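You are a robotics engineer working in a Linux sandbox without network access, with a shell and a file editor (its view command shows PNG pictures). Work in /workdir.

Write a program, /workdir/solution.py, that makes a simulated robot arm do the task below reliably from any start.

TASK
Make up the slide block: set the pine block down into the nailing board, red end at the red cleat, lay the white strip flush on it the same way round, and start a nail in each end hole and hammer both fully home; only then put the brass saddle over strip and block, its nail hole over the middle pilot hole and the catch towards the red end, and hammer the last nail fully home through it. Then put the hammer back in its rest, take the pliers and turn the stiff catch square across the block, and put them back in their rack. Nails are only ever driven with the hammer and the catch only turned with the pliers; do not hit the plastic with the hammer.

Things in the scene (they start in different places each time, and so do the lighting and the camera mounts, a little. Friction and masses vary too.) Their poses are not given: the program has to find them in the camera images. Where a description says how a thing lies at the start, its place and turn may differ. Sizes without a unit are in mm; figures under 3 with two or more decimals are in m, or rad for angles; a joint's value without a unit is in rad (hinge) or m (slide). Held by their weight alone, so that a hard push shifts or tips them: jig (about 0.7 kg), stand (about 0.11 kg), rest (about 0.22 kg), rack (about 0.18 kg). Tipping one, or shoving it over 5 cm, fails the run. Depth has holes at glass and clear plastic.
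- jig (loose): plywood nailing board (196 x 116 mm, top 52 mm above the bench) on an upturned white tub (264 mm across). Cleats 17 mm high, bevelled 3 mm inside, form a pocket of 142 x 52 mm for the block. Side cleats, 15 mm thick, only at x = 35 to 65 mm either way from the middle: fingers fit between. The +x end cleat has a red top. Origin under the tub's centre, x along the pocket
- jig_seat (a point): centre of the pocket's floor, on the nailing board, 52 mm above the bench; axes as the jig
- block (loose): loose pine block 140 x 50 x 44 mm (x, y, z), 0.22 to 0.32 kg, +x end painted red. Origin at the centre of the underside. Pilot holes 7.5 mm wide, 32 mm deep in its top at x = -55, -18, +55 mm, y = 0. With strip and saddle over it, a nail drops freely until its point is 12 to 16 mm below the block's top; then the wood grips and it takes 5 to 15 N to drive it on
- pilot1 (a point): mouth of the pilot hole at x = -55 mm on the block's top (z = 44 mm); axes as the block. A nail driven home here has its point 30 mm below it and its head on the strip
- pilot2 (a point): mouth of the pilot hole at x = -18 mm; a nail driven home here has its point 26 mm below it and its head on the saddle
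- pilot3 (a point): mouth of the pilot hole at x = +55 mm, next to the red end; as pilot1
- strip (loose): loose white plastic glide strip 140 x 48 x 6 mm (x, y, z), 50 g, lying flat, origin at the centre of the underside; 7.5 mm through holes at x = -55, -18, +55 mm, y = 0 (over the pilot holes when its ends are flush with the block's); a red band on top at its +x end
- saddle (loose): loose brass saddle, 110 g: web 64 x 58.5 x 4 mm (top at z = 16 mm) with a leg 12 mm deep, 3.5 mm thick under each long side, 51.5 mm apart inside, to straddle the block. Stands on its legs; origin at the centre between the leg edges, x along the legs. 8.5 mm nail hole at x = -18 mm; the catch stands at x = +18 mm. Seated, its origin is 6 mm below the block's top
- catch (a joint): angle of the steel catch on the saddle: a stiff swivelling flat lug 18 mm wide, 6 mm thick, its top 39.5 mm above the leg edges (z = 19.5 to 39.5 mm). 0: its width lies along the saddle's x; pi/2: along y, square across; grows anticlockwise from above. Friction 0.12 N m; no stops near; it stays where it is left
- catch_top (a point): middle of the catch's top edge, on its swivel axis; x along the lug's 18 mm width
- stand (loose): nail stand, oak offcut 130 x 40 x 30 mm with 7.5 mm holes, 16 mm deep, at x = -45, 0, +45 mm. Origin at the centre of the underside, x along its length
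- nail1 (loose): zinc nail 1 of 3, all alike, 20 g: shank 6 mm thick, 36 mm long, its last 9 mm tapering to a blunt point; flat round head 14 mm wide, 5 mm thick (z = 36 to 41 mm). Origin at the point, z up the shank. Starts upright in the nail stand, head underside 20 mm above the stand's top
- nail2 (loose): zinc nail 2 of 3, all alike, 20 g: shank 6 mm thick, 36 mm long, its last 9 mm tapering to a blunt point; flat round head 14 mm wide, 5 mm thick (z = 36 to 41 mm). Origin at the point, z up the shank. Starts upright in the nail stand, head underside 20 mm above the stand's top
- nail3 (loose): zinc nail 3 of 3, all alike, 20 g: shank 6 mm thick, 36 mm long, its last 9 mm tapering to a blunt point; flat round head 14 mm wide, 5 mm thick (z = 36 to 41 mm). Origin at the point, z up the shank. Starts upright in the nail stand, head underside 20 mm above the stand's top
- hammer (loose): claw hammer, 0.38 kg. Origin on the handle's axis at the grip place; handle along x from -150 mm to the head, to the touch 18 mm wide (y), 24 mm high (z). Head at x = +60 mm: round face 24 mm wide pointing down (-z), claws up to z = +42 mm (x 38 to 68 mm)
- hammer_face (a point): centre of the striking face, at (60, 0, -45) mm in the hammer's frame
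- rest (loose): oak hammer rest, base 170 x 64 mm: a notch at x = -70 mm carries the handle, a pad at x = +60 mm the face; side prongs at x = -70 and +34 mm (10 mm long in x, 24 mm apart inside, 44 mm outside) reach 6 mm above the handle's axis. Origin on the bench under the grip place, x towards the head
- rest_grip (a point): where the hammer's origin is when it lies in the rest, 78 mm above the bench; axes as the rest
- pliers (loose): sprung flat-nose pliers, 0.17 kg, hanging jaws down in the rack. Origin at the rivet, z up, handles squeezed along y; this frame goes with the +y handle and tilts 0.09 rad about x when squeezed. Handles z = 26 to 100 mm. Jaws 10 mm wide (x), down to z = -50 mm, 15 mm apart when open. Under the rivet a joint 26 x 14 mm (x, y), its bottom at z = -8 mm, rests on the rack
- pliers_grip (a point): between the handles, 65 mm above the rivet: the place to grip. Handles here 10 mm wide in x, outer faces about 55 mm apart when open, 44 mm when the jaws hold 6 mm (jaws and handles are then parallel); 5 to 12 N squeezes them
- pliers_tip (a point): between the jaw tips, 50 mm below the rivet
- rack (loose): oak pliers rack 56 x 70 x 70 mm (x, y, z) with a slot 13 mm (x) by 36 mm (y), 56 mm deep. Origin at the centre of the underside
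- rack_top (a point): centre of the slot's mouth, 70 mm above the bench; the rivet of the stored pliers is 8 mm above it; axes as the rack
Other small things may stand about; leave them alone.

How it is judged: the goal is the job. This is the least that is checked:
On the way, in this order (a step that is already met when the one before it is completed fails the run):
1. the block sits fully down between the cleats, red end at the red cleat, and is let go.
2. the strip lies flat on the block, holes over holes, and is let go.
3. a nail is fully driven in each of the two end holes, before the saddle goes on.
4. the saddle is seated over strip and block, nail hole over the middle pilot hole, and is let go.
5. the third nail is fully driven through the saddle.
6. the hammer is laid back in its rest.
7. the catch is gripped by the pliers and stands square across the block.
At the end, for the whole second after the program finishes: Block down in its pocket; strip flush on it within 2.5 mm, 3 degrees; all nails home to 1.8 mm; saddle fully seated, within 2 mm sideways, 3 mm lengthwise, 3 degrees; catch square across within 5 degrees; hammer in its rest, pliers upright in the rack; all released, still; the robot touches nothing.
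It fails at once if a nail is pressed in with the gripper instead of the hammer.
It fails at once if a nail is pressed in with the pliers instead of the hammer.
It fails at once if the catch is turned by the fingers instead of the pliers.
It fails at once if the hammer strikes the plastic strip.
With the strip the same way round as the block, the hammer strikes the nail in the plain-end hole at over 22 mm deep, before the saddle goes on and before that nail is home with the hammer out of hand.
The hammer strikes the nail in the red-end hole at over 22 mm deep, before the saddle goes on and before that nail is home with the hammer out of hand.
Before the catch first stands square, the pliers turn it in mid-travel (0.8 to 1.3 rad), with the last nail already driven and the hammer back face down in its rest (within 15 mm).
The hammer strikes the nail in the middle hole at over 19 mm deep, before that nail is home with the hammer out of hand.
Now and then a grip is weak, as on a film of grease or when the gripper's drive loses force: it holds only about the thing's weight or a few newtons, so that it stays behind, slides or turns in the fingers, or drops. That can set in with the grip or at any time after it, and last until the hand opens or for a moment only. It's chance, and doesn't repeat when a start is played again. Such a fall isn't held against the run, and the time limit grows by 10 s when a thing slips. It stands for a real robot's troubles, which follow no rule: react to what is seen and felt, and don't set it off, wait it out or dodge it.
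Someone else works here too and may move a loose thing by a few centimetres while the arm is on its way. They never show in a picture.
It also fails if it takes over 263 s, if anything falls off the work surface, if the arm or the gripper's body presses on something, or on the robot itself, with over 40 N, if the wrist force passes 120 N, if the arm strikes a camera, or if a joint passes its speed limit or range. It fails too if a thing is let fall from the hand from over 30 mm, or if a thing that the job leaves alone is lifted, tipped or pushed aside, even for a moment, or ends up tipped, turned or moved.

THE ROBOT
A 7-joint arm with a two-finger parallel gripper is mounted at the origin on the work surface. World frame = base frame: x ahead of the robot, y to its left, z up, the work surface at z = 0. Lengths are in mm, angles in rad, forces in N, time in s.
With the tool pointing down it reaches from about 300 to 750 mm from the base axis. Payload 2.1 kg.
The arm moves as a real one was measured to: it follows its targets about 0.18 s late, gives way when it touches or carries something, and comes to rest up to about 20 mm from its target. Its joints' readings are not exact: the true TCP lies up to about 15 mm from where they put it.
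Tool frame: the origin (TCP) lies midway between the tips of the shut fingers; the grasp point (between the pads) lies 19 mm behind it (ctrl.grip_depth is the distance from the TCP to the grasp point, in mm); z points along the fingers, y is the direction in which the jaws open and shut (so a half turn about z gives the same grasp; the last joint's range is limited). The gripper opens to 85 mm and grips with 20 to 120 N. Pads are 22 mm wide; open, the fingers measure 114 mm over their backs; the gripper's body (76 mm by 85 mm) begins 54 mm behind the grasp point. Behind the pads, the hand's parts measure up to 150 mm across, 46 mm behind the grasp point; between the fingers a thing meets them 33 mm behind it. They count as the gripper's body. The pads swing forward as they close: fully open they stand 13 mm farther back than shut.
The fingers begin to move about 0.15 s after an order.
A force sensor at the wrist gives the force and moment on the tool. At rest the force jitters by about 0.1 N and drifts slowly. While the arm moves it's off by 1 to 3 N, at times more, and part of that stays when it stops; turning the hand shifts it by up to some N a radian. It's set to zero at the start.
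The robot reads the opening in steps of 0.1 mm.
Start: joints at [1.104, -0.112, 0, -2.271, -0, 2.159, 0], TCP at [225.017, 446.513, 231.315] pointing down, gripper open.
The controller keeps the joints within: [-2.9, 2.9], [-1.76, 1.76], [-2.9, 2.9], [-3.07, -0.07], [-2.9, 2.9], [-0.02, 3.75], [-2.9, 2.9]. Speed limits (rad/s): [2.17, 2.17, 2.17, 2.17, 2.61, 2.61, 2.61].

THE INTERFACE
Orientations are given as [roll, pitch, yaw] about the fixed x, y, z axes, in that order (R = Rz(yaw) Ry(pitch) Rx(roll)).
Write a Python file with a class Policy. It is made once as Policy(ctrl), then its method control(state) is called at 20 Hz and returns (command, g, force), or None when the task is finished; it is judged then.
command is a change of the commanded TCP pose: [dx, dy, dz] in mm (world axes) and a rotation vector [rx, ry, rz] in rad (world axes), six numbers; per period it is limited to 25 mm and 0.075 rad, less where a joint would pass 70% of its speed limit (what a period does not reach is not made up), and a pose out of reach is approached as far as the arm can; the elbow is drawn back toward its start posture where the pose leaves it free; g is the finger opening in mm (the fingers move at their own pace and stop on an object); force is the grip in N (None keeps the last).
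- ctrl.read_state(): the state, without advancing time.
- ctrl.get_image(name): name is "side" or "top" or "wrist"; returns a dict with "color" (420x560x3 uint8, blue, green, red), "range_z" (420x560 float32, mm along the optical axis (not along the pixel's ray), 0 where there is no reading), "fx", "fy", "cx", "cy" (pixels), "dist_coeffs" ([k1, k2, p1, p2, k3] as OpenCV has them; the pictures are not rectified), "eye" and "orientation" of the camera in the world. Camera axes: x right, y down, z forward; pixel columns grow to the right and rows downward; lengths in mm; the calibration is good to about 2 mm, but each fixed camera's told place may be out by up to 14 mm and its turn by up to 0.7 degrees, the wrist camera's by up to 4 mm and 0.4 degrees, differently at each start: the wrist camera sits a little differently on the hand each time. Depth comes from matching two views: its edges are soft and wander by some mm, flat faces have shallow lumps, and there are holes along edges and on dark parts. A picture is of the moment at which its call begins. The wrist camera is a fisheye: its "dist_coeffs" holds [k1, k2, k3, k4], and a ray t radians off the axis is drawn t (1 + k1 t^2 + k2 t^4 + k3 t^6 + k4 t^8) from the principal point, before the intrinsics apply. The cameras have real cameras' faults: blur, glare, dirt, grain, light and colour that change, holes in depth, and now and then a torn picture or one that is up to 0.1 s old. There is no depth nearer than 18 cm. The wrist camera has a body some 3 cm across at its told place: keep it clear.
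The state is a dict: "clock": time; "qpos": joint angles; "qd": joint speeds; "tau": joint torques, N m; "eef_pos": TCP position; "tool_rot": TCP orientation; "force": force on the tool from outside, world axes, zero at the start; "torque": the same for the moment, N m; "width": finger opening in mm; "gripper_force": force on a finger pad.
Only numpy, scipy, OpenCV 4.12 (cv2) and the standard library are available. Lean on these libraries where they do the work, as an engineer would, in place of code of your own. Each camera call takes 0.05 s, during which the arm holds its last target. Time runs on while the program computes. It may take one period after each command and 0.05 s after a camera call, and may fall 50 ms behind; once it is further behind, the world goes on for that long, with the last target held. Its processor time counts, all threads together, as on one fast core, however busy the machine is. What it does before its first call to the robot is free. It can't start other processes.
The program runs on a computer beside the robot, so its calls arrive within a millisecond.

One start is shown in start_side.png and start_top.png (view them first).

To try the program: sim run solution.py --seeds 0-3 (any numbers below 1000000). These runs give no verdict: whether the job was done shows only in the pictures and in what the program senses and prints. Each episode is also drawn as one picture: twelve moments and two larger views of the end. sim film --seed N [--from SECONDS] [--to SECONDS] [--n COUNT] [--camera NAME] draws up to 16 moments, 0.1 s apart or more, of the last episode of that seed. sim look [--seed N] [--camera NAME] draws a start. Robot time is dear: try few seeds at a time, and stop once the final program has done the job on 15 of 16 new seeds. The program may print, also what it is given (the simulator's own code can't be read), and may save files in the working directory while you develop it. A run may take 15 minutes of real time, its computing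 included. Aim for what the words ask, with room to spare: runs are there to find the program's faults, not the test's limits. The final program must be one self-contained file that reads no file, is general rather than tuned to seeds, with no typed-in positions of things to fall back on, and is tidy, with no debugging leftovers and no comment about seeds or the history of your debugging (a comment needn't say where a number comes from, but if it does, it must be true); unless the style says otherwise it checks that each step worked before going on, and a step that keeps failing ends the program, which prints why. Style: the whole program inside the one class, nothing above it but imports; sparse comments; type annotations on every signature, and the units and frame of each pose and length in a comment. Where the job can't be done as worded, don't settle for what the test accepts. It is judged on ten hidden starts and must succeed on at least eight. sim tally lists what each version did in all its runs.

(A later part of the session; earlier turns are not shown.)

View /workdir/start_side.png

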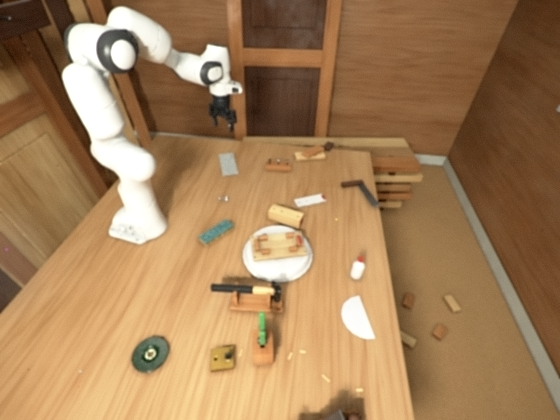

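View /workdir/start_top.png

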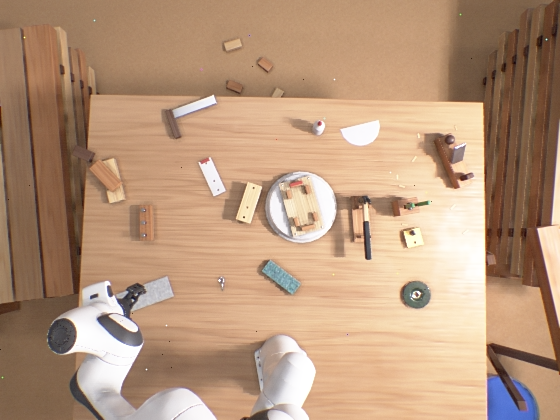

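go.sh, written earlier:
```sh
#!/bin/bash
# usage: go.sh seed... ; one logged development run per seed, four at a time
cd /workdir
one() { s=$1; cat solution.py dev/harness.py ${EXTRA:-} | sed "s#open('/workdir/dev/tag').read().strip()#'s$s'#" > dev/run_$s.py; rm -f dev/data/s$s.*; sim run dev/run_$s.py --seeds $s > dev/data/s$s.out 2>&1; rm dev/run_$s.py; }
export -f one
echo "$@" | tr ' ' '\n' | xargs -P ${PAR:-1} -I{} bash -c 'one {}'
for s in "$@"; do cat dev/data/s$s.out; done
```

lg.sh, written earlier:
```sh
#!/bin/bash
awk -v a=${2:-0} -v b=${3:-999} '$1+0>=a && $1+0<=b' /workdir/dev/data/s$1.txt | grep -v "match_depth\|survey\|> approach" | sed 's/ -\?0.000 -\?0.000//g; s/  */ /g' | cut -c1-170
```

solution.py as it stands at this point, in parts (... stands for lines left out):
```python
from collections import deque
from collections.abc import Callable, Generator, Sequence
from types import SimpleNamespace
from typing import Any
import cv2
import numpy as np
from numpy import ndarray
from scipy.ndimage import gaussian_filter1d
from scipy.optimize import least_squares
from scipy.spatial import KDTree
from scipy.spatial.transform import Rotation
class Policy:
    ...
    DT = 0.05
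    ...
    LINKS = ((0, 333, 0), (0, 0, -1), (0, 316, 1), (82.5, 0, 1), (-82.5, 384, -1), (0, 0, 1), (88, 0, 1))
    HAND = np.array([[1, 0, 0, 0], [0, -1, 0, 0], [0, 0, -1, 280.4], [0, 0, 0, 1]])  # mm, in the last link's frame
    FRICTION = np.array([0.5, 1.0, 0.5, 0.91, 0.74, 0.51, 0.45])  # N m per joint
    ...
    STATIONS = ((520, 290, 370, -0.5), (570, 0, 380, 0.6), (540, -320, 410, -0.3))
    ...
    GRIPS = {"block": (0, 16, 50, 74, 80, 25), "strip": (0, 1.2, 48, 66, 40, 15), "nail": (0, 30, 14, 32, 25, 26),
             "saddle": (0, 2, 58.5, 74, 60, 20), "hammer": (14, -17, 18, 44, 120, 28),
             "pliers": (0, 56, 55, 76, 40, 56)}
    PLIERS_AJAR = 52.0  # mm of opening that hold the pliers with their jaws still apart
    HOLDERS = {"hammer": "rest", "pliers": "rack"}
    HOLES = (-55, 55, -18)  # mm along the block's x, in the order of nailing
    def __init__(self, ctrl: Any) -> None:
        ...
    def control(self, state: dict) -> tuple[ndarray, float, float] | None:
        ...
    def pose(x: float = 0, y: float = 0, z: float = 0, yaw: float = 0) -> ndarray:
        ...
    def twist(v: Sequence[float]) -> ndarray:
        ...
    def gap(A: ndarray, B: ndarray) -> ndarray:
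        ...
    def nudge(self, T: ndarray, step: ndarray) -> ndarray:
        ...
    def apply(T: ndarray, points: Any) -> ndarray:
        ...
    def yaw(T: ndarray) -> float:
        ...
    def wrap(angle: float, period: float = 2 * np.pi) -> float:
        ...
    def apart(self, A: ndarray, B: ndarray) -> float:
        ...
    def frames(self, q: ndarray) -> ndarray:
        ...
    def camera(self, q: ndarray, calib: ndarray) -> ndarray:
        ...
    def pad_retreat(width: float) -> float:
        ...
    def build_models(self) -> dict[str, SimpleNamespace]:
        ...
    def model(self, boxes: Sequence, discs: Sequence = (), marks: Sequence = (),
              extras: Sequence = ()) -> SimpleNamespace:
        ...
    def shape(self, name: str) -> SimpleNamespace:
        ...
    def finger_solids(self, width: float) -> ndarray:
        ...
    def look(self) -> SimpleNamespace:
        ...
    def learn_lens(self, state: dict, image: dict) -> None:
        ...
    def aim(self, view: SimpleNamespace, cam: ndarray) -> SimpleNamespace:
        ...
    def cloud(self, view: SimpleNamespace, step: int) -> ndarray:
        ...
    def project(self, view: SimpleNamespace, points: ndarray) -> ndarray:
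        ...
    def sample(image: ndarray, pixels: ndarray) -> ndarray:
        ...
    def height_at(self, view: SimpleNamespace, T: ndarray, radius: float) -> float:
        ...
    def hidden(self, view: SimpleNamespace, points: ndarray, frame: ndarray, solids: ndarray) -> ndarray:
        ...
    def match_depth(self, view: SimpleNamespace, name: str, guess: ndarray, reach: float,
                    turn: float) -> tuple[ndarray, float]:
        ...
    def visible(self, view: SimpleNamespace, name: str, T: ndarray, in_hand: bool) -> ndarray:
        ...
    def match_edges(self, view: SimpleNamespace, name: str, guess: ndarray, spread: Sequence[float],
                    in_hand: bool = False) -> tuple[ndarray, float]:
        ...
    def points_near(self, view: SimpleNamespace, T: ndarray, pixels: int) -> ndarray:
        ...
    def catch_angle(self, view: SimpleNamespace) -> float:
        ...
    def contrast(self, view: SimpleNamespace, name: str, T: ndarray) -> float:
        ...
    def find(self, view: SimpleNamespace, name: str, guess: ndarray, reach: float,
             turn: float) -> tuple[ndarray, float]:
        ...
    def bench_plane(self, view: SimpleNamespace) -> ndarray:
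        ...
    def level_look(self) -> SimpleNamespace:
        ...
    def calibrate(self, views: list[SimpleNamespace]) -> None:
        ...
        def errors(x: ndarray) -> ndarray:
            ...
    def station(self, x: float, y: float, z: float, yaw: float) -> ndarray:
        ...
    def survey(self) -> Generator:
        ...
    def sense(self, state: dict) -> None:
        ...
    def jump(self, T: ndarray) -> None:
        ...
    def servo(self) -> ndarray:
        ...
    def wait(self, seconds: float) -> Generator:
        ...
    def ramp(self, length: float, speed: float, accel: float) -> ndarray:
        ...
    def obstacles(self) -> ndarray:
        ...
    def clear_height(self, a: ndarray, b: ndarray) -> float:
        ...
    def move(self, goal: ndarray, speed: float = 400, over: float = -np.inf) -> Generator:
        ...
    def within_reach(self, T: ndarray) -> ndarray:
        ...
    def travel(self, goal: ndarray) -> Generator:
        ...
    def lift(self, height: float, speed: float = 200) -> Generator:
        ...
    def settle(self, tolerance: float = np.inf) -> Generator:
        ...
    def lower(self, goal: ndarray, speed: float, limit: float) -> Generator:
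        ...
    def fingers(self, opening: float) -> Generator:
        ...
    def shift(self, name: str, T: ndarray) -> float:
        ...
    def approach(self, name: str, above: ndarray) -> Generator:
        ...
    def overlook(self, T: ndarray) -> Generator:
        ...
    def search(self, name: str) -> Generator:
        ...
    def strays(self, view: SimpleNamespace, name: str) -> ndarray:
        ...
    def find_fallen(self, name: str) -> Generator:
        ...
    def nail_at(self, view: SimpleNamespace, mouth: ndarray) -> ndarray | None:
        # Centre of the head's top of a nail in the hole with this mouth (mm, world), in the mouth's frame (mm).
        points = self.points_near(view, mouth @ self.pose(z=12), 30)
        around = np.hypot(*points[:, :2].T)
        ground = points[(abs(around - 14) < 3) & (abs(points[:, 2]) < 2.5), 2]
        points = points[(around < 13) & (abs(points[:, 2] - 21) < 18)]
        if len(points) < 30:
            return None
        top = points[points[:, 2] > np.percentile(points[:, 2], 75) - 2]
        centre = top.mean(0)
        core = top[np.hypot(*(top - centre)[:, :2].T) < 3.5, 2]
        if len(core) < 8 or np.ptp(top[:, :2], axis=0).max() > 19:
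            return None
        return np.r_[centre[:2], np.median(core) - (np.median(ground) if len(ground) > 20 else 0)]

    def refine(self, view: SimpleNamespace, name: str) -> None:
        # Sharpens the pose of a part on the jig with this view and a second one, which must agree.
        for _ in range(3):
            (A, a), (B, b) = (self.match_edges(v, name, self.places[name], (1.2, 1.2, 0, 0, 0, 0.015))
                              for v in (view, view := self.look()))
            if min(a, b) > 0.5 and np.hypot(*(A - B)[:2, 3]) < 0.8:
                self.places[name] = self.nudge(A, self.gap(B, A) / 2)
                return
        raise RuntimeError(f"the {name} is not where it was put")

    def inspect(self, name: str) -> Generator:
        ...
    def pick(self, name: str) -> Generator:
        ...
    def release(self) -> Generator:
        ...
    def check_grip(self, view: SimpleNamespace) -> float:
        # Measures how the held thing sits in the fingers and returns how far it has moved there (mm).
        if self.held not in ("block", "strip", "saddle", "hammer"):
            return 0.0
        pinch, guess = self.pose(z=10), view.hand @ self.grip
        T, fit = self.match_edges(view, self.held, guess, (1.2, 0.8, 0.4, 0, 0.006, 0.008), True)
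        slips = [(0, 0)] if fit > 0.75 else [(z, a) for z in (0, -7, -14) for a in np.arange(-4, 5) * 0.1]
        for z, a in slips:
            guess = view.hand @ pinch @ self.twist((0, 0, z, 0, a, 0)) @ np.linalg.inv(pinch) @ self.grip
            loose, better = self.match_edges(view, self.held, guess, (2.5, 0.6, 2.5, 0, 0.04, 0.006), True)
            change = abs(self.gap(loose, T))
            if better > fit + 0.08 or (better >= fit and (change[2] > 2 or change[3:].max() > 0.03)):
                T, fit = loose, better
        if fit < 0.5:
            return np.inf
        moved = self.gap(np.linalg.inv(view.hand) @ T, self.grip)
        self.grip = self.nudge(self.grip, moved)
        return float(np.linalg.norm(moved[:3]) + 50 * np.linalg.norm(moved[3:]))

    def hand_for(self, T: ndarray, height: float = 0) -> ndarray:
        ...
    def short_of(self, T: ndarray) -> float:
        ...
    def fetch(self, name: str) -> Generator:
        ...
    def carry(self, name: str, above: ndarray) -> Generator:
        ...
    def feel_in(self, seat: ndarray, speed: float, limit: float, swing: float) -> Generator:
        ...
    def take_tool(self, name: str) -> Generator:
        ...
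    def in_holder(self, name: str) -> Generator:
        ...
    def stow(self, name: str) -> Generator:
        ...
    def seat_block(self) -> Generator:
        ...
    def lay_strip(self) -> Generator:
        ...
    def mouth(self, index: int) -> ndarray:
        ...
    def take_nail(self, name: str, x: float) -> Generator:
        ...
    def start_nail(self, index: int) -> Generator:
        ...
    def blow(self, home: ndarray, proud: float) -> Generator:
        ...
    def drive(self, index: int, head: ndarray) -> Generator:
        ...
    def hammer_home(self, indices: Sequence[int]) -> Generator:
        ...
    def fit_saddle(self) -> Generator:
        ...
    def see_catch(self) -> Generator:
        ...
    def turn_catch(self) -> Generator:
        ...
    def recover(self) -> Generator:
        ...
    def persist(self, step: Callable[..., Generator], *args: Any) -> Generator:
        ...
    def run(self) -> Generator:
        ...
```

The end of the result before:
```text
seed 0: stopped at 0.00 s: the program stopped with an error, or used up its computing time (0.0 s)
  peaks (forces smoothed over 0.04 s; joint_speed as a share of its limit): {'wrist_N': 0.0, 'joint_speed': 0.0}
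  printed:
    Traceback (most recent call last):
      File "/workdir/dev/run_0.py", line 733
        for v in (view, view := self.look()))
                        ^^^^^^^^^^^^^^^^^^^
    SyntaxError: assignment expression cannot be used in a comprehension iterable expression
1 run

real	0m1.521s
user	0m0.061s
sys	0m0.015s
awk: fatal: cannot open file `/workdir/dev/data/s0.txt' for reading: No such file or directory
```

```bash
cd /workdir; python3 - <<'E'
s=open('solution.py').read()
s=s.replace('''        for _ in range(3):
            (A, a), (B, b) = (self.match_edges(v, name, self.places[name], (1.2, 1.2, 0, 0, 0, 0.015))
                              for v in (view, view := self.look()))
            if min(a, b) > 0.5 and np.hypot(*(A - B)[:2, 3]) < 0.8:
                self.places[name] = self.nudge(A, self.gap(B, A) / 2)
                return
''','''        spread = (1.2, 1.2, 0, 0, 0, 0.015)
        A, a = self.match_edges(view, name, self.places[name], spread)
        for _ in range(3):
            B, b = self.match_edges(self.look(), name, self.places[name], spread)
            if min(a, b) > 0.5 and np.hypot(*(A - B)[:2, 3]) < 0.8:
                self.places[name] = self.nudge(A, self.gap(B, A) / 2)
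                return
            A, a = B, b
''')
open('solution.py','w').write(s)
E
python3 -c "import solution" && time dev/go.sh 0; dev/lg.sh 0
```

```text
seed 0: ran (43.68 s, 0.47 s of it while the program computed)
  peaks (forces smoothed over 0.04 s; joint_speed as a share of its limit): {'wrist_N': 6.79, 'joint_speed': 0.52}
  printed:
    start_nail, try 1: nail1 is not in the stand
    start_nail, try 2: nail1 is not in the stand
    start_nail, try 3: nail1 is not in the stand
    start_nail, try 4: nail1 is not in the stand
    start_nail, try 5: nail1 is not in the stand
    Stopped: start_nail keeps failing: nail1 is not in the stand
seed 0 drawn, picture: /workdir/pics/film_7_0.png
1 run
 2.40 settle () -> None z 229.12 err [0.21 1.04 0.32] [-0.03 -2.65 0.85] F [ 0.6 -0.81 -0.53] w 85.0 0.0
 2.40 contrast (jig [489.79 11.00 0.00 | -0.297]) -> -0.113
 2.40 find (jig) -> ([489.28 11.15 -0.00 | 2.845] 0.99)
 2.40 contrast (block [537.79 245.00 0.00 | 0.027]) -> 0.467
 2.40 find (block) -> ([538.30 245.40 -0.00 | 0.019] 1)
 2.40 contrast (strip [345.97 327.00 0.00 | -0.105]) -> 0.408
 2.40 find (strip) -> ([346.58 326.20 0.00 | -0.108] 1)
 2.40 find (saddle) -> ([519.79 291.00 0.00 | 0.000] 0)
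 2.40 find (stand) -> ([451.88 461.84 -0.00 | 0.078] 1)
 2.40 find (rack) -> ([519.79 291.00 0.00 | 0.000] 0)
 4.35 settle () -> None z 239.19 err [-0.38 2.68 0.39] [ 4.22 -0.43 -2.45] F [ 0.64 -0.04 -0.16] w 85.0 0.0
 4.35 contrast (jig [487.69 11.93 0.00 | -0.302]) -> 0.215
 4.35 find (jig) -> ([488.12 11.22 -0.00 | -0.303] 0.99)
 4.35 contrast (block [537.75 246.25 0.00 | -0.004]) -> 0.17
 4.35 find (block) -> ([537.25 247.83 0.00 | 0.018] 1)
 4.35 find (strip) -> ([569.49 2.25 0.00 | 0.000] 0)
 4.35 find (saddle) -> ([569.49 2.25 0.00 | 0.000] 0)
 4.35 find (stand) -> ([569.49 2.25 0.00 | 0.000] 0)
 4.35 find (rack) -> ([648.11 -268.70 0.00 | 0.229] 1)
 6.63 settle () -> None z 268.59 err [-0.24 0.34 -0.22] [ 1.92 -0.32 3.07] F [ 0.63 -0.83 -0.01] w 85.0 0.0
 6.63 find (jig) -> ([539.60 -320.12 0.00 | 0.000] 0)
 6.63 find (block) -> ([539.60 -320.12 0.00 | 0.000] 0)
 6.63 find (strip) -> ([539.60 -320.12 0.00 | 0.000] 0)
 6.63 contrast (saddle [499.60 -452.12 0.00 | -0.129]) -> 0.44
 6.63 find (saddle) -> ([499.47 -452.35 -0.00 | -0.118] 1)
 6.63 find (stand) -> ([539.60 -320.12 0.00 | 0.000] 0)
 6.63 find (rack) -> ([650.92 -273.45 0.00 | 0.229] 0.953)
 9.46 settle () -> None z 138.88 err [ 0.89 -1.64 0.07] [ 1.96 1.35 -0.89] F [0.29 0.03 0.2 ] w 85.0 0.0
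 9.46 find (strip) -> ([338.46 329.53 0.00 | -0.108] 1)
 9.46 find (stand) -> ([441.69 465.84 -0.00 | 0.093] 0.895)
 9.46 find (jig) -> ([489.30 11.21 -0.00 | -0.296] 0.978)
 9.46 find (block) -> ([538.30 245.40 -0.00 | 0.019] 1)
 9.46 find (strip) -> ([346.67 326.19 0.00 | -0.108] 1)
 9.46 find (stand) -> ([452.03 462.00 -0.00 | 0.078] 1)
 9.46 find (jig) -> ([488.13 11.20 -0.00 | -0.303] 1)
 9.46 find (block) -> ([537.26 247.81 0.00 | 0.018] 0.983)
 9.46 find (saddle) -> ([499.46 -452.34 -0.00 | -0.117] 1)
 9.46 find (block) -> ([534.04 249.41 -0.00 | 0.019] 1)
 9.46 find (strip) -> ([342.29 330.09 0.00 | -0.109] 1)
 9.46 find (stand) -> ([449.15 465.69 -0.00 | 0.064] 1)
 9.62 calib [ 1.12 3.01 2.22 -12.2 9.96 -16.6 -13.65 -2.69 -2.58 -2.06 0.67 6.96 1.27 -0.98] [-69.65 17.93 141.19 | 2.861 0.001 1.570]
 9.62 > seat_block ()
 9.62 > carry (block [0.00 0.00 102.00 | 0.000])
 9.62 > fetch (block)
 11.28 settle () -> None z 101.99 err [ 0.28 0.28 -0.01] [-0.92 -0.77 2.67] F [ 0.15 -0.55 -0.2 ] w 74.0 0.0
 11.28 #5 look seat_block/carry/fetch/approach
 11.28 match_edges (block [528.49 244.45 0.00 | 0.029]) -> ([528.48 244.65 0.00 | 0.029] 0.982)
 11.28 find (block) -> ([528.48 244.65 0.00 | 0.029] 1)
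 11.28 > pick (block)
 12.78 lower ([528.48 244.65 12.99 | 0.029] 110 8) -> False z 14.13 err [ 0.46 -0.26 1.15] [ 0.46 -1.76 0.06] F [ 0.85 -0.29 0.2 ] w 74.0 0.0
 12.82 settle (1) -> None z 13.92 err [ 0.34 -0.3 0.93] [ 0.31 -1.41 0.1 ] F [ 0.98 -0.4 0.16] w 74.0 0.0
 13.43 fingers (0) -> None z 13.35 err [0.3 0.08 0.36] [ 0.36 -0.71 0.13] F [ 0.77 -1.16 0.7 ] w 48.8 83.4
 14.03 #6 look seat_block/carry/fetch/pick
 14.03 match_edges (block [529.76 245.23 24.70 | 0.001 -0.001 0.027]) -> ([529.78 244.68 24.78 | 0.001 -0.001 0.029] 0.867)
 14.03 match_edges (block [529.76 245.23 24.70 | 0.001 -0.001 0.027]) -> ([528.94 244.93 25.12 | 0.001 0.012 0.026] 1)
 14.03 grip block [-1.14 -0.27 -12.93 | -0.000 0.014 -0.002] 1.64
 16.38 settle () -> None z 114.62 err [-0.23 -0.29 -0.33] [ 0.26 1.02 -0.95] F [ 0.43 -1.25 -2.92] w 48.8 83.1
 16.38 #7 look seat_block/carry/approach
 16.38 match_edges (jig [481.80 7.91 0.00 | -0.297]) -> ([481.64 8.19 0.00 | -0.295] 0.867)
 16.38 find (jig) -> ([481.64 8.19 0.00 | -0.295] 0.985)
 16.38 match_edges (block [482.03 7.62 101.67 | -0.000 0.001 -0.291]) -> ([482.44 7.48 101.44 | -0.292] 1)
 16.38 match_edges (block [482.03 7.62 101.67 | -0.000 0.001 -0.291]) -> ([482.93 7.39 101.07 | -0.000 -0.007 -0.291] 0.967)
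 16.38 grip block [-0.70 -0.29 -13.17 | -0.000 0.013 -0.002] 0.554
 17.27 settle (1) -> None z 88.10 err [ 0.33 -0.38 0.93] [-0.83 -2.15 0.85] F [ 0.75 -0.95 -2.91] w 48.8 83.1
 18.18 lower ([482.24 8.32 62.18 | -0.000 -0.013 -0.293] 35 6) -> True z 65.45 err [ 0.08 -0.28 0. ] [-0.4 -0.34 0.09] F [ 0.6 -2. 5.48] w 48.8 83.8
 18.18 feel_in ([481.64 8.19 52.00 | -0.295] 35 6 3) -> None z 65.45 err [ 0.08 -0.28 0. ] [-0.4 -0.34 0.09] F [ 0.6 -2. 5.48] w 48.8 83.8
 18.48 release () -> None z 66.09 err [ 0.27 -0.26 0.64] [ 1.39 -1.03 0.38] F [ 0.93 -1.11 0.24] w 68.8 0.0
 18.48 > inspect (block)
 19.82 settle () -> None z 156.84 err [-0.4 0.36 -1.16] [ 0.05 0.25 -2.04] F [ 0.53 -0.79 0.19] w 70.0 0.0
 19.82 #8 look seat_block/inspect
 19.82 match_edges (block [481.73 7.90 52.00 | -0.296]) -> ([482.04 7.76 52.00 | -0.293] 0.929)
 19.82 find (block) -> ([482.04 7.76 52.00 | -0.293] 1)
 19.82 height_at ([452.81 0.91 96.00 | -0.293]) -> 96.03
 19.82 height_at ([461.48 29.63 96.00 | -0.293]) -> 96.30
 19.82 height_at ([477.70 -6.60 96.00 | -0.293]) -> 96.01
 19.82 height_at ([486.37 22.12 96.00 | -0.293]) -> 96.19
 19.82 match_edges (block [482.04 7.76 52.00 | -0.293]) -> ([482.04 7.76 52.00 | -0.293] 0.929)
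 19.82 #9 look seat_block/inspect/refine
 19.82 match_edges (block [482.04 7.76 52.00 | -0.293]) -> ([482.03 7.81 52.00 | -0.293] 0.911)
 19.82 #10 look seat_block
 19.82 contrast (block [481.64 8.19 52.00 | -0.295]) -> 0.442
 19.82 > lay_strip ()
 19.82 > carry (strip [65.00 0.00 122.00 | 0.000])
 19.82 > fetch (strip)
 22.43 settle () -> None z 64.08 err [ 0.49 -0.48 0.08] [-1.23 -0.6 -0.8 ] F [ 1.05 -0.36 0.45] w 66.0 0.0
 22.43 #11 look lay_strip/carry/fetch/approach
 22.43 match_edges (strip [335.81 322.93 0.00 | -0.094]) -> ([335.58 322.86 0.00 | -0.096] 1)
 22.43 find (strip) -> ([335.58 322.86 0.00 | -0.096] 1)
 22.43 > pick (strip)
 23.68 lower ([335.58 322.86 -1.47 | -0.096] 110 8) -> False z -0.23 err [ 0.26 -0.18 1.24] [ 1.64 -0.26 -0.77] F [ 0.27 -0.85 0.45] w 66.0 0.0
 23.93 settle (1) -> None z -1.54 err [ 0.06 -0.44 -0.07] [ 0.15 0.11 -0.69] F [ 0.83 -0.85 -0.21] w 55.3 0.0
 24.52 fingers (0) -> None z -1.24 err [ 0.52 -0.35 0.23] [-1.78 -2.46 -1.99] F [ 0.69 -1.18 3.47] w 46.3 41.9
 25.02 #12 look lay_strip/carry/fetch/pick
 25.02 match_edges (strip [336.61 324.02 14.48 | 0.000 -0.001 -0.098]) -> ([336.55 323.67 14.61 | 0.000 0.001 -0.094] 0.933)
 25.02 match_edges (strip [336.61 324.02 14.48 | 0.000 -0.001 -0.098]) -> ([336.37 323.64 14.59 | 0.000 0.016 -0.098] 1)
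 25.02 grip strip [-0.57 -0.36 1.37 | 0.000 0.004 0.004] 0.619
 27.88 settle () -> None z 119.88 err [-0.66 0.97 -0.75] [ 2.47 0.49 -1.14] F [ 0.52 -0.92 -0.36] w 46.3 41.5
 27.88 #13 look lay_strip/carry/approach
 27.88 match_edges (jig [481.64 8.19 0.00 | -0.288]) -> ([481.88 8.34 -0.00 | -0.292] 0.87)
 27.88 find (jig) -> ([481.88 8.34 -0.00 | -0.292] 0.967)
 27.88 match_edges (strip [543.17 -9.74 121.25 | 0.002 0.001 -0.296]) -> ([543.05 -9.43 121.21 | 0.002 0.004 -0.296] 0.967)
 27.88 match_edges (strip [543.17 -9.74 121.25 | 0.002 0.001 -0.296]) -> ([542.75 -9.41 120.30 | 0.002 0.039 -0.298] 1)
 27.88 grip strip [-1.07 -0.17 0.42 | -0.000 0.042 0.002] 2.96
 27.88 match_edges (block [482.04 7.78 52.00 | -0.293]) -> ([481.99 7.67 52.00 | -0.288] 0.933)
 27.88 #14 look lay_strip/refine
 27.88 match_edges (block [482.04 7.78 52.00 | -0.293]) -> ([481.96 7.53 52.00 | -0.291] 0.933)
 30.48 settle (0.4) -> None z 99.98 err [-0.62 0.27 -0.64] [ 0.56 1.81 -0.41] F [ 0.79 -0.9 -0.51] w 46.3 41.5
 31.07 lower ([483.07 7.45 92.62 | 0.000 -0.042 -0.292] 15 1.5) -> True z 95.57 err [-0.33 0.01 0. ] [ 0.04 -0.11 0.14] F [ 0.33 -1.22 1.51] w 46.3 41.7
 31.32 release () -> None z 95.59 err [-0.17 0.11 0.02] [ 0.17 -0.39 -0.06] F [ 1.07 -0.94 0.29] w 59.5 0.0
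 31.32 > inspect (strip)
 32.52 settle () -> None z 163.47 err [-0.28 0.33 -0.53] [-2.06 -0.46 -3.26] F [ 0.77 -0.51 0.03] w 62.0 0.0
 32.52 #15 look lay_strip/inspect
 32.52 match_edges (strip [481.65 7.61 96.00 | -0.283]) -> ([482.22 7.42 96.00 | -0.291] 0.982)
 32.52 find (strip) -> ([482.22 7.42 96.00 | -0.291] 1)
 32.52 height_at ([453.01 0.49 102.00 | -0.291]) -> 102.09
 32.52 height_at ([461.60 29.23 102.00 | -0.291]) -> 102.08
 32.52 height_at ([477.92 -6.96 102.00 | -0.291]) -> 102.05
 32.52 height_at ([486.51 21.79 102.00 | -0.291]) -> 102.20
 32.52 match_edges (strip [482.22 7.42 96.00 | -0.291]) -> ([482.22 7.41 96.00 | -0.291] 0.982)
 32.52 #16 look lay_strip/inspect/refine
 32.52 match_edges (strip [482.22 7.42 96.00 | -0.291]) -> ([482.25 7.42 96.00 | -0.290] 0.982)
 32.52 > start_nail (0)
 32.52 > take_nail (nail1 -45)
 35.17 settle () -> None z 107.90 err [ 1.02 -0.54 -0.1 ] [-2.59 -2.57 0.1 ] F [ 0.94 -0.73 -0.1 ] w 32.0 0.0
 35.17 #17 look start_nail/take_nail/approach
 35.17 match_edges (stand [439.00 459.83 0.00 | 0.085]) -> ([439.70 460.35 -0.00 | 0.096] 1)
 35.17 find (stand) -> ([439.70 460.35 -0.00 | 0.096] 0.999)
 35.17 nail_at ([394.91 456.03 30.00 | 0.096]) -> [-0.41 0.14 12.97]
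 35.17 !! take_nail nail1 is not in the stand
 35.17 !! start_nail nail1 is not in the stand
 35.17 > recover ()
 35.62 fingers (47.99) -> None z 107.08 err [ 0.66 -0.29 -0.92] [-2.34 -1.2 -2.86] F [ 0.91 -0.83 0.25] w 48.0 0.0
 36.23 > start_nail (0)
 36.23 > take_nail (nail1 -45)
 37.02 settle () -> None z 109.08 err [0.7 0.04 1.08] [ 1.06 -1.7 -0.86] F [ 0.96 -0.48 0.03] w 32.0 0.0
 37.02 #18 look start_nail/take_nail/approach
 37.02 match_edges (stand [439.17 460.35 -0.00 | 0.086]) -> ([439.81 460.35 0.00 | 0.098] 1)
 37.02 find (stand) -> ([439.81 460.35 0.00 | 0.098] 1)
 37.02 nail_at ([395.03 455.95 30.00 | 0.098]) -> [-0.25 -0.01 12.99]
 37.02 !! take_nail nail1 is not in the stand
 37.02 !! start_nail nail1 is not in the stand
 37.02 > recover ()
 37.48 fingers (47.99) -> None z 108.18 err [ 0.54 -0.31 0.18] [-0.42 -0.89 -0.32] F [ 1.04 -0.69 0.13] w 48.0 0.0
 38.08 > start_nail (0)
 38.08 > take_nail (nail1 -45)
 38.73 settle () -> None z 107.81 err [ 0.01 -0.37 -0.19] [-0.28 0.44 -0.47] F [ 0.81 -0.19 -0.26] w 32.0 0.0
 38.73 #19 look start_nail/take_nail/approach
 38.73 match_edges (stand [439.33 460.11 0.00 | 0.085]) -> ([439.93 460.31 0.00 | 0.098] 1)
 38.73 find (stand) -> ([439.93 460.31 0.00 | 0.098] 1)
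 38.73 nail_at ([395.15 455.92 30.00 | 0.098]) -> [-0.15 0.1 13.14]
 38.73 !! take_nail nail1 is not in the stand
 38.73 !! start_nail nail1 is not in the stand
 38.73 > recover ()
 39.17 fingers (47.99) -> None z 108.43 err [ 0.27 -0.07 0.43] [ 0.47 -0.45 -0.55] F [ 0.66 -0.12 0.12] w 48.0 0.0
 39.77 > start_nail (0)
 39.77 > take_nail (nail1 -45)
 40.42 settle () -> None z 107.56 err [-0.21 -0.35 -0.44] [-0.74 0.72 -0.12] F [0.71 0. 0.12] w 32.0 0.0
 40.42 #20 look start_nail/take_nail/approach
 40.42 match_edges (stand [439.48 460.31 0.00 | 0.098]) -> ([439.95 460.26 0.00 | 0.099] 1)
 40.42 find (stand) -> ([439.95 460.26 0.00 | 0.099] 1)
 40.42 nail_at ([395.17 455.81 30.00 | 0.099]) -> [-0.42 0.63 13.16]
 40.42 !! take_nail nail1 is not in the stand
 40.42 !! start_nail nail1 is not in the stand
 40.42 > recover ()
 40.88 fingers (47.99) -> None z 108.37 err [0.28 0.03 0.37] [ 0.4 -0.39 -0.32] F [ 0.33 -0.09 0.62] w 48.0 0.0
 41.48 > start_nail (0)
 41.48 > take_nail (nail1 -45)
 42.33 settle () -> None z 108.67 err [0.5 0.04 0.67] [ 0.61 -1.1 -0.18] F [ 0.97 -0.78 0.11] w 32.0 0.0
 42.33 #21 look start_nail/take_nail/approach
 42.33 match_edges (stand [438.89 460.26 0.00 | 0.080]) -> ([439.76 460.28 0.00 | 0.098] 1)
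 42.33 find (stand) -> ([439.76 460.28 0.00 | 0.098] 0.999)
 42.33 nail_at ([394.97 455.89 30.00 | 0.098]) -> [-0.22 0.22 13.04]
 42.33 !! take_nail nail1 is not in the stand
 42.33 !! start_nail nail1 is not in the stand

real	1m8.047s
user	0m0.053s
sys	0m0.015s
```

```bash
cd /workdir; python3 - <<'E'
s=open('solution.py').read()
s=s.replace("points = self.points_near(view, mouth @ self.pose(z=12), 30)","points = self.points_near(view, mouth @ self.pose(z=12), 30) + (0, 0, 12)")
s=s.replace('''            if better > fit + 0.08 or (better >= fit and (change[2] > 2 or change[3:].max() > 0.03)):
''','''            plain = change[2] > 4 or change[3:].max() > (0.015 if self.held == "hammer" else 0.08)
            if better > fit + 0.2 or (better >= fit and plain):
''')
open('solution.py','w').write(s)
E
sed -i 's/match_depth\\|survey/match_depth\\|contrast\\|survey/' dev/lg.sh; time dev/go.sh 0; dev/lg.sh 0 33
```

```text
seed 0: ran (117.57 s, 0.52 s of it while the program computed)
  peaks (forces smoothed over 0.04 s; joint_speed as a share of its limit): {'wrist_N': 33.06, 'joint_speed': 0.52}
  printed:
    stow, try 1: the hammer will not go down
    stow, try 2: the hammer will not go down
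    stow, try 3: the hammer will not go down
    stow, try 4: the hammer will not go down
    stow, try 5: the hammer will not go down
    Stopped: stow keeps failing: the hammer will not go down
seed 0 drawn, picture: /workdir/pics/film_8_0.png
1 run
 35.53 settle () -> None z 108.07 err [ 1.01 -0.04 0.07] [-1.52 -2.52 -1. ] F [ 0.69 -0.91 0.21] w 32.0 0.0
 35.53 #17 look start_nail/take_nail/approach
 35.53 match_edges (stand [439.32 459.94 0.00 | 0.090]) -> ([439.56 460.44 -0.00 | 0.098] 1)
 35.53 find (stand) -> ([439.56 460.44 -0.00 | 0.098] 1)
 35.53 nail_at ([394.78 456.05 30.00 | 0.098]) -> [-0.25 0.18 24.97]
 35.53 match_edges (nail [394.51 456.21 14.00 | 0.098]) -> ([394.68 455.92 14.00 | 0.098] 1)
 35.53 > pick (nail1)
 36.78 lower ([394.68 455.92 44.29 | 0.098] 110 8) -> False z 45.03 err [ 0.77 -0.48 0.75] [ 0.05 -1.16 -1.42] F [ 0.54 -0.45 0.27] w 32.0 0.0
 36.83 settle (1) -> None z 44.87 err [ 0.62 -0.41 0.59] [-0.14 -1.1 -1.98] F [ 0.6 -0.37 0.47] w 32.0 0.0
 37.43 fingers (0) -> None z 44.22 err [ 0.34 -0.41 -0.06] [-1.42 -1.31 -5.09] F [ 0.88 -0.61 1.3 ] w 11.6 24.4
 38.03 #18 look start_nail/take_nail/pick
 38.03 grip nail1 [-0.34 0.00 -30.22 | 0.000 0.001 0.000] 0
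 40.93 settle () -> None z 148.14 err [-0.26 -0.55 -0.08] [-0.77 0.42 1.15] F [ 0.59 -0.47 0.07] w 11.6 24.3
 40.93 #19 look start_nail/approach
 40.93 match_edges (jig [481.71 8.44 -0.00 | -0.287]) -> ([481.87 8.76 -0.00 | -0.290] 0.761)
 40.93 find (jig) -> ([481.87 8.76 -0.00 | -0.290] 0.965)
 40.93 match_edges (strip [481.83 7.64 96.00 | -0.293]) -> ([481.55 7.78 96.00 | -0.290] 1)
 40.93 #20 look start_nail/refine
 40.93 match_edges (strip [481.83 7.64 96.00 | -0.293]) -> ([481.53 7.74 96.00 | -0.290] 1)
 41.78 settle (0.5) -> None z 136.41 err [ 0.33 -0.27 0.18] [ 0.19 -0.76 -0.05] F [ 0.65 -0.63 -0.26] w 11.6 24.3
 42.83 lower ([429.13 23.41 120.22 | 0.000 -0.001 -0.290] 25 2.5) -> False z 120.18 err [-0.19 -0.11 -0.04] [-0.08 0.56 -0.49] F [ 1.18 -0.89 0.13] w 11.6 24.3
 43.08 release () -> None z 120.27 err [-0.12 -0.15 0.04] [-0.1 0.29 -0.33] F [ 0.85 -0.88 0.18] w 25.0 0.0
 44.23 settle () -> None z 179.10 err [-0.59 0.08 -0.9 ] [-0.76 0.32 0.18] F [ 0.72 -0.92 -0.12] w 28.0 0.0
 44.23 #21 look start_nail
 44.23 nail_at ([428.84 23.50 102.00 | -0.290]) -> [-0.19 4.03 14.7 ]
 44.23 > start_nail (1)
 44.23 > take_nail (nail2 0)
 46.93 settle () -> None z 108.02 err [ 0.85 -0.02 0.02] [-1.75 -2.82 -0.16] F [ 0.91 -0.18 0.31] w 32.0 0.0
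 46.93 #22 look start_nail/take_nail/approach
 46.93 match_edges (stand [439.56 460.44 -0.00 | 0.098]) -> ([440.07 460.49 -0.00 | 0.099] 0.96)
 46.93 find (stand) -> ([440.07 460.49 -0.00 | 0.099] 1)
 46.93 nail_at ([440.07 460.49 30.00 | 0.099]) -> [-0.58 0. 24.73]
 46.93 match_edges (nail [439.49 460.43 14.00 | 0.099]) -> ([439.52 459.97 14.00 | 0.099] 1)
 46.93 > pick (nail2)
 48.18 lower ([439.52 459.97 44.29 | 0.099] 110 8) -> False z 45.20 err [ 0.82 -0.12 0.92] [ 0.81 -1.48 -1.28] F [ 0.83 -0.71 0. ] w 32.0 0.0
 48.23 settle (1) -> None z 45.03 err [ 0.7 -0.14 0.75] [ 0.55 -1.27 -1.89] F [ 0.55 -0.66 0.1 ] w 32.0 0.0
 48.83 fingers (0) -> None z 44.43 err [ 0.24 -0.14 0.15] [-0.82 -0.91 -4.94] F [ 0.65 -0.44 1.02] w 11.6 24.3
 49.43 #23 look start_nail/take_nail/pick
 49.43 grip nail2 [-0.25 0.00 -30.43 | 0.000 0.001 0.000] 0
 52.43 settle () -> None z 148.70 err [-0.2 0.7 0.27] [ 1.82 -0.9 -0.51] F [ 0.52 -0.97 -0.21] w 11.6 24.3
 52.43 #24 look start_nail/approach
 52.43 match_edges (jig [481.87 8.76 -0.00 | -0.287]) -> ([482.06 8.54 0.00 | -0.292] 0.652)
 52.43 find (jig) -> ([482.06 8.54 0.00 | -0.292] 0.984)
 52.43 match_edges (strip [481.54 7.76 96.00 | -0.290]) -> ([481.94 7.63 96.00 | -0.312] 0.846)
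 52.43 #25 look start_nail/refine
 52.43 match_edges (strip [481.54 7.76 96.00 | -0.290]) -> ([481.96 7.64 96.00 | -0.313] 0.865)
 53.13 settle (0.5) -> None z 136.45 err [-0.29 0.17 0.02] [0.86 1.5 3.18] F [ 0.89 -0.77 0.08] w 11.6 24.3
 54.18 lower ([534.50 -9.36 120.43 | -0.000 -0.001 -0.313] 25 2.5) -> False z 120.23 err [-0.17 0.31 -0.2 ] [0.56 0.71 0.61] F [ 0.7 -1. 0.31] w 11.6 24.3
 54.43 release () -> None z 120.12 err [-0.21 0.36 -0.31] [1.01 0.92 0.24] F [ 0.78 -0.62 0.53] w 25.0 0.0
 55.53 settle () -> None z 179.35 err [-0.66 0.65 -0.65] [-0.06 -0.34 -2.69] F [ 0.88 -0.98 -0.02] w 28.0 0.0
 55.53 #26 look start_nail
 55.53 nail_at ([534.28 -9.29 102.00 | -0.313]) -> [-0.45 4.22 14.86]
 55.53 > hammer_home ((0 1))
 55.53 > take_tool (hammer)
 55.53 > in_holder (hammer)
 57.48 settle () -> None z 149.99 err [-0.76 -0.09 -0.01] [ 2.1 0.26 -0.66] F [ 0.88 -0.38 0.5 ] w 44.0 0.0
 57.48 #27 look hammer_home/take_tool/in_holder/approach
 57.48 match_edges (rest [469.78 -323.10 0.00 | 0.097]) -> ([469.62 -324.21 0.00 | 0.098] 0.925)
 57.48 find (rest) -> ([469.62 -324.21 0.00 | 0.098] 0.982)
 57.48 match_edges (hammer [469.62 -324.21 78.00 | 0.098]) -> ([468.88 -323.46 78.00 | 0.094] 0.885)
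 57.48 height_at ([399.20 -330.06 90.00 | 0.094]) -> 91.34
 57.48 height_at ([439.02 -326.29 90.00 | 0.094]) -> 91.23
 57.48 height_at ([483.82 -322.05 90.00 | 0.094]) -> 89.15
 57.48 > pick (hammer)
 58.98 lower ([482.82 -322.14 61.21 | 0.094] 110 8) -> False z 61.49 err [-0.11 -0.35 0.28] [-1.14 0.48 0.08] F [ 0.83 -0.07 0.17] w 44.0 0.0
 59.18 settle (1) -> None z 61.36 err [-0.08 -0.3 0.15] [ 1.05 -0.95 -1.05] F [ 0.87 -0.34 -0.06] w 38.1 0.0
 59.78 fingers (0) -> None z 61.60 err [ 0.09 -0.11 0.4 ] [ 2.64 -2.36 0.52] F [0.47 0.15 1.67] w 16.1 118.1
 60.43 #28 look hammer_home/take_tool/pick
 60.43 match_edges (hammer [468.99 -323.45 105.07 | 0.002 0.001 0.098]) -> ([470.56 -323.13 105.26 | 0.002 0.004 0.098] 0.923)
 60.43 match_edges (hammer [468.99 -323.45 105.07 | 0.002 0.001 0.098]) -> ([469.87 -322.94 107.58 | 0.002 0.007 0.098] 0.962)
 60.43 grip hammer [-12.44 0.17 16.62 | 0.000 0.005 0.001] 1.75
 63.48 settle () -> None z 176.53 err [ 0.31 -0.41 0.53] [-1.37 -0.52 -0.27] F [ 0.97 -0.33 -3.43] w 16.1 117.4
 63.48 #29 look hammer_home/approach
 63.48 match_edges (jig [482.06 8.54 0.00 | -0.292]) -> ([481.74 9.00 0.00 | -0.291] 0.545)
 63.48 find (jig) -> ([481.74 9.00 0.00 | -0.291] 0.996)
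 63.48 match_edges (hammer [506.85 -40.82 193.14 | -0.001 0.004 -0.292]) -> ([506.29 -40.89 193.48 | -0.001 0.009 -0.295] 0.885)
 63.48 match_edges (hammer [506.85 -40.82 193.14 | -0.001 0.004 -0.292]) -> ([505.83 -40.39 196.00 | -0.001 -0.000 -0.293] 0.962)
 63.48 grip hammer [-12.95 -0.06 16.96 | -0.000 0.010 -0.002] 0.953
 63.48 nail_at ([429.62 24.55 102.00 | -0.313]) -> [ 0.29 2.83 14.9 ]
 63.48 nail_at ([534.28 -9.29 102.00 | -0.313]) -> [-0.39 4.02 14.79]
 63.48 > drive (0 [ 0.29 2.83 14.9 ])
 65.23 settle (1.2) -> None z 151.32 err [0.02 0.51 0.25] [ 2.12 -0.3 -1.16] F [ 0.75 -0.93 -3.78] w 16.1 117.4
 65.73 lower ([385.62 40.36 139.07 | -0.000 -0.010 -0.311] 25 2) -> True z 144.16 err [-0.26 -0.07 0. ] [-0.1 -0.79 -2.05] F [ 0.36 -0.86 -1.17] w 16.1 117.5
 66.83 blow ([373.10 44.31 152.00 | -0.313] 8.98) -> 0.574 z 136.43 err [ 1.06 -1.58 0.05] [-1.43 -3.41 -4.4 ] F [ 0.28 -1.24 -2.45] w 16.1 117.4
 67.93 blow ([373.10 44.31 152.00 | -0.313] 0.574) -> -2.9 z 134.55 err [0.51 0.46 0.11] [-1.07 -8.28 -2.35] F [ 1.71 -1.04 -1.66] w 16.1 117.9
 68.43 > drive (1 [-0.39 4.02 14.79])
 70.13 settle (1.2) -> None z 151.99 err [-0.22 0.49 1.03] [-0.39 -0.26 1.86] F [ 1.06 -0.41 -3.55] w 16.1 117.9
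 70.68 lower ([490.14 7.19 138.96 | -0.000 -0.010 -0.311] 25 2) -> True z 143.48 err [0.99 0.33 0. ] [-0.5 -1.91 1.57] F [ 0.14 -0.97 -0.85] w 16.1 118.2
 71.78 blow ([477.63 11.14 152.00 | -0.313] 8.28) -> -0.0445 z 136.27 err [ 0.5 -0.91 0.05] [-0.54 -3.95 -0.82] F [ 0.04 -1.45 -2.38] w 16.1 118.0
 72.88 blow ([477.63 11.14 152.00 | -0.313] -0.0445) -> -3.21 z 134.44 err [ 0.33 -0.13 0.07] [-0.14 -5.8 0.25] F [-0.32 -0.47 2.3 ] w 16.1 118.8
 74.73 settle () -> None z 176.78 err [-0.02 1.31 0.78] [ 0.64 -1.61 1.13] F [ 0.78 -0.67 -3.23] w 16.1 118.3
 74.73 #30 look hammer_home/approach
 74.73 match_edges (jig [481.74 9.00 0.00 | -0.291]) -> ([481.06 10.20 0.00 | -0.302] 0.537)
 74.73 find (jig) -> ([481.06 10.20 0.00 | -0.302] 0.993)
 74.73 match_edges (hammer [505.69 -38.72 193.72 | 0.001 0.009 -0.292]) -> ([505.86 -38.88 193.60 | 0.001 0.001 -0.296] 0.923)
 74.73 match_edges (hammer [505.69 -38.72 193.72 | 0.001 0.009 -0.292]) -> ([504.84 -38.24 195.76 | 0.001 -0.025 -0.292] 0.923)
 74.73 grip hammer [-13.90 0.16 19.00 | -0.000 -0.024 -0.002] 3.96
 74.73 nail_at ([429.62 24.55 102.00 | -0.313]) -> [ 0.54 -0.41 4.97]
 74.73 nail_at ([534.28 -9.29 102.00 | -0.313]) -> [0.68 2.21 4.87]
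 74.73 > stow (hammer)
 74.73 > take_tool (hammer)
 77.63 settle () -> None z 111.52 err [-0.23 -1.02 2.85] [-1.63 0.19 0.75] F [ 0.44 -0.39 -3.59] w 16.1 118.2
 77.63 #31 look stow/approach
 77.63 match_edges (rest [469.62 -322.69 0.00 | 0.103]) -> ([469.83 -324.16 -0.00 | 0.099] 0.786)
 77.63 find (rest) -> ([469.83 -324.16 -0.00 | 0.099] 0.97)
 77.63 match_edges (hammer [508.14 -361.59 130.85 | -0.002 0.000 0.099]) -> ([508.73 -361.10 131.03 | -0.002 0.003 0.101] 1)
 77.63 match_edges (hammer [508.14 -361.59 130.85 | -0.002 0.000 0.099]) -> ([508.64 -361.04 131.57 | -0.002 -0.001 0.102] 1)
 77.63 grip hammer [-13.26 0.59 19.19 | -0.000 -0.021 0.000] 0.967
 79.13 settle (0.7) -> None z 82.38 err [-0.02 -0.26 -0.15] [ 0.07 -0.97 -0.66] F [ 0.9 -0.41 -3.23] w 16.1 118.3
 79.83 lower ([482.68 -323.48 55.53 | 0.000 0.021 0.099] 45 4) -> True z 61.35 err [-0.42 -0.08 0. ] [ 0.31 1. -0.47] F [-8.63 3.93 29.25] w 16.1 124.0
 82.83 !! feel_in the hammer will not go down
 82.83 !! stow the hammer will not go down
 82.83 > recover ()
 83.43 > stow (hammer)
 83.43 > take_tool (hammer)
 85.93 settle () -> None z 111.70 err [-0.52 -0.19 3.17] [-1.6 0.04 -1.32] F [ 0.71 -0.26 -3.47] w 16.1 118.3
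 85.93 #32 look recover/stow/approach
 85.93 match_edges (rest [469.83 -324.16 -0.00 | 0.128]) -> ([469.52 -324.71 -0.00 | 0.131] 0.815)
 85.93 find (rest) -> ([469.52 -324.71 -0.00 | 0.131] 0.979)
 85.93 match_edges (hammer [508.08 -360.65 131.17 | -0.002 0.000 0.097]) -> ([508.04 -360.58 131.25 | -0.002 -0.001 0.098] 1)
 85.93 match_edges (hammer [508.08 -360.65 131.17 | -0.002 0.000 0.097]) -> ([507.76 -360.43 132.50 | -0.002 -0.011 0.099] 1)
 85.93 grip hammer [-13.30 0.67 19.27 | -0.000 -0.022 0.000] 0.163
 87.43 settle (0.7) -> None z 82.30 err [-0.29 -0.33 -0.13] [ 0.06 -0.35 0.01] F [ 0.29 -0.35 -3.91] w 16.1 118.3
 88.13 lower ([482.36 -323.70 55.44 | 0.000 0.022 0.130] 45 4) -> True z 61.34 err [-0.34 -0.29 0. ] [ 0.31 0.48 -0.66] F [-8.23 3.89 25.53] w 16.1 123.3
 91.13 !! feel_in the hammer will not go down
 91.13 !! stow the hammer will not go down
 91.13 !! recover the hammer will not go down
 91.13 > recover ()
 91.73 > stow (hammer)
 91.73 > take_tool (hammer)
 94.23 settle () -> None z 111.94 err [-0.09 0.3 3.5 ] [-0.8 -0.78 2.06] F [ 0.82 -0.54 -2.62] w 16.1 118.2
 94.23 #33 look recover/stow/approach
 94.23 match_edges (rest [469.22 -324.71 -0.00 | 0.162]) -> ([469.27 -325.00 -0.00 | 0.151] 0.815)
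 94.23 find (rest) -> ([469.27 -325.00 -0.00 | 0.151] 0.987)
 94.23 match_edges (hammer [509.33 -359.53 131.49 | -0.001 -0.001 0.133]) -> ([509.31 -359.52 131.57 | -0.001 -0.002 0.133] 1)
 94.23 match_edges (hammer [509.33 -359.53 131.49 | -0.001 -0.001 0.133]) -> ([509.04 -359.39 132.77 | -0.001 -0.012 0.134] 1)
 94.23 grip hammer [-13.31 0.68 19.35 | -0.000 -0.023 0.001] 0.127
 95.73 settle (0.7) -> None z 82.49 err [ 0. -0.47 0.13] [-0.32 -1.16 -0.26] F [ 1.12 -0.55 -3.48] w 16.1 118.3
 96.48 lower ([482.09 -323.74 55.35 | 0.000 0.023 0.150] 45 4) -> True z 61.41 err [-0.43 -0.15 0. ] [ 0.4 0.66 -0.68] F [-4.1 2.62 2.26] w 16.1 119.3
 99.48 !! feel_in the hammer will not go down
 99.48 !! stow the hammer will not go down
 99.48 !! recover the hammer will not go down
 99.48 > recover ()
100.08 > stow (hammer)
100.08 > take_tool (hammer)
102.58 settle () -> None z 111.35 err [-0.07 0.22 3. ] [-0.53 -0.93 2.23] F [ 0.68 -0.6 -3.66] w 16.1 118.3
102.58 #34 look recover/stow/approach
102.58 match_edges (rest [469.27 -325.00 -0.00 | 0.170]) -> ([469.25 -325.94 -0.00 | 0.165] 0.778)
102.58 find (rest) -> ([469.25 -325.94 -0.00 | 0.165] 0.971)
102.58 match_edges (hammer [509.80 -359.08 130.99 | -0.001 -0.001 0.153]) -> ([509.79 -359.05 131.08 | -0.001 -0.001 0.153] 1)
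102.58 match_edges (hammer [509.80 -359.08 130.99 | -0.001 -0.001 0.153]) -> ([509.50 -358.92 132.36 | -0.001 -0.012 0.155] 1)
102.58 grip hammer [-13.32 0.71 19.44 | -0.000 -0.024 0.001] 0.13
104.13 settle (0.7) -> None z 82.23 err [ 0.13 -0.24 -0.02] [-0.09 -0.88 0.18] F [ 1.17 -0.03 -3.49] w 16.1 118.3
104.93 lower ([482.04 -324.54 55.25 | 0.000 0.024 0.164] 45 4) -> True z 61.49 err [-0.04 -0.19 0. ] [-0.4 -0.73 -0.45] F [-1.47 0.63 1.35] w 16.1 119.2
107.93 !! feel_in the hammer will not go down
107.93 !! stow the hammer will not go down
107.93 !! recover the hammer will not go down
107.93 > recover ()
108.53 > stow (hammer)
108.53 > take_tool (hammer)
110.98 settle () -> None z 111.52 err [-0.2 0.46 3.27] [-0.05 -0.47 2.5 ] F [ 0.76 -0.24 -3.28] w 16.1 118.3
110.98 #35 look recover/stow/approach
110.98 match_edges (rest [470.30 -324.50 -0.00 | 0.176]) -> ([469.21 -326.35 -0.00 | 0.182] 0.741)
110.98 find (rest) -> ([469.21 -326.35 -0.00 | 0.182] 0.934)
110.98 match_edges (hammer [510.13 -359.23 131.26 | 0.167]) -> ([510.12 -359.23 131.33 | -0.000 -0.001 0.167] 1)
110.98 match_edges (hammer [510.13 -359.23 131.26 | 0.167]) -> ([509.86 -359.11 132.47 | -0.000 -0.011 0.169] 1)
110.98 grip hammer [-13.32 0.72 19.51 | -0.000 -0.025 0.001] 0.118
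112.48 settle (0.7) -> None z 81.91 err [-0.32 -0.28 -0.25] [-0.03 -0.29 -0.75] F [ 0.87 -0.43 -3.43] w 16.1 118.3
113.18 lower ([481.96 -324.74 55.17 | 0.000 0.025 0.182] 45 4) -> True z 61.47 err [-0.23 0.01 0. ] [0.64 0.3 0.13] F [-5.83 0.91 13.7 ] w 16.1 121.1
116.18 !! feel_in the hammer will not go down
116.18 !! stow the hammer will not go down
116.18 !! recover the hammer will not go down

real	3m9.372s
user	0m0.048s
sys	0m0.014s
```

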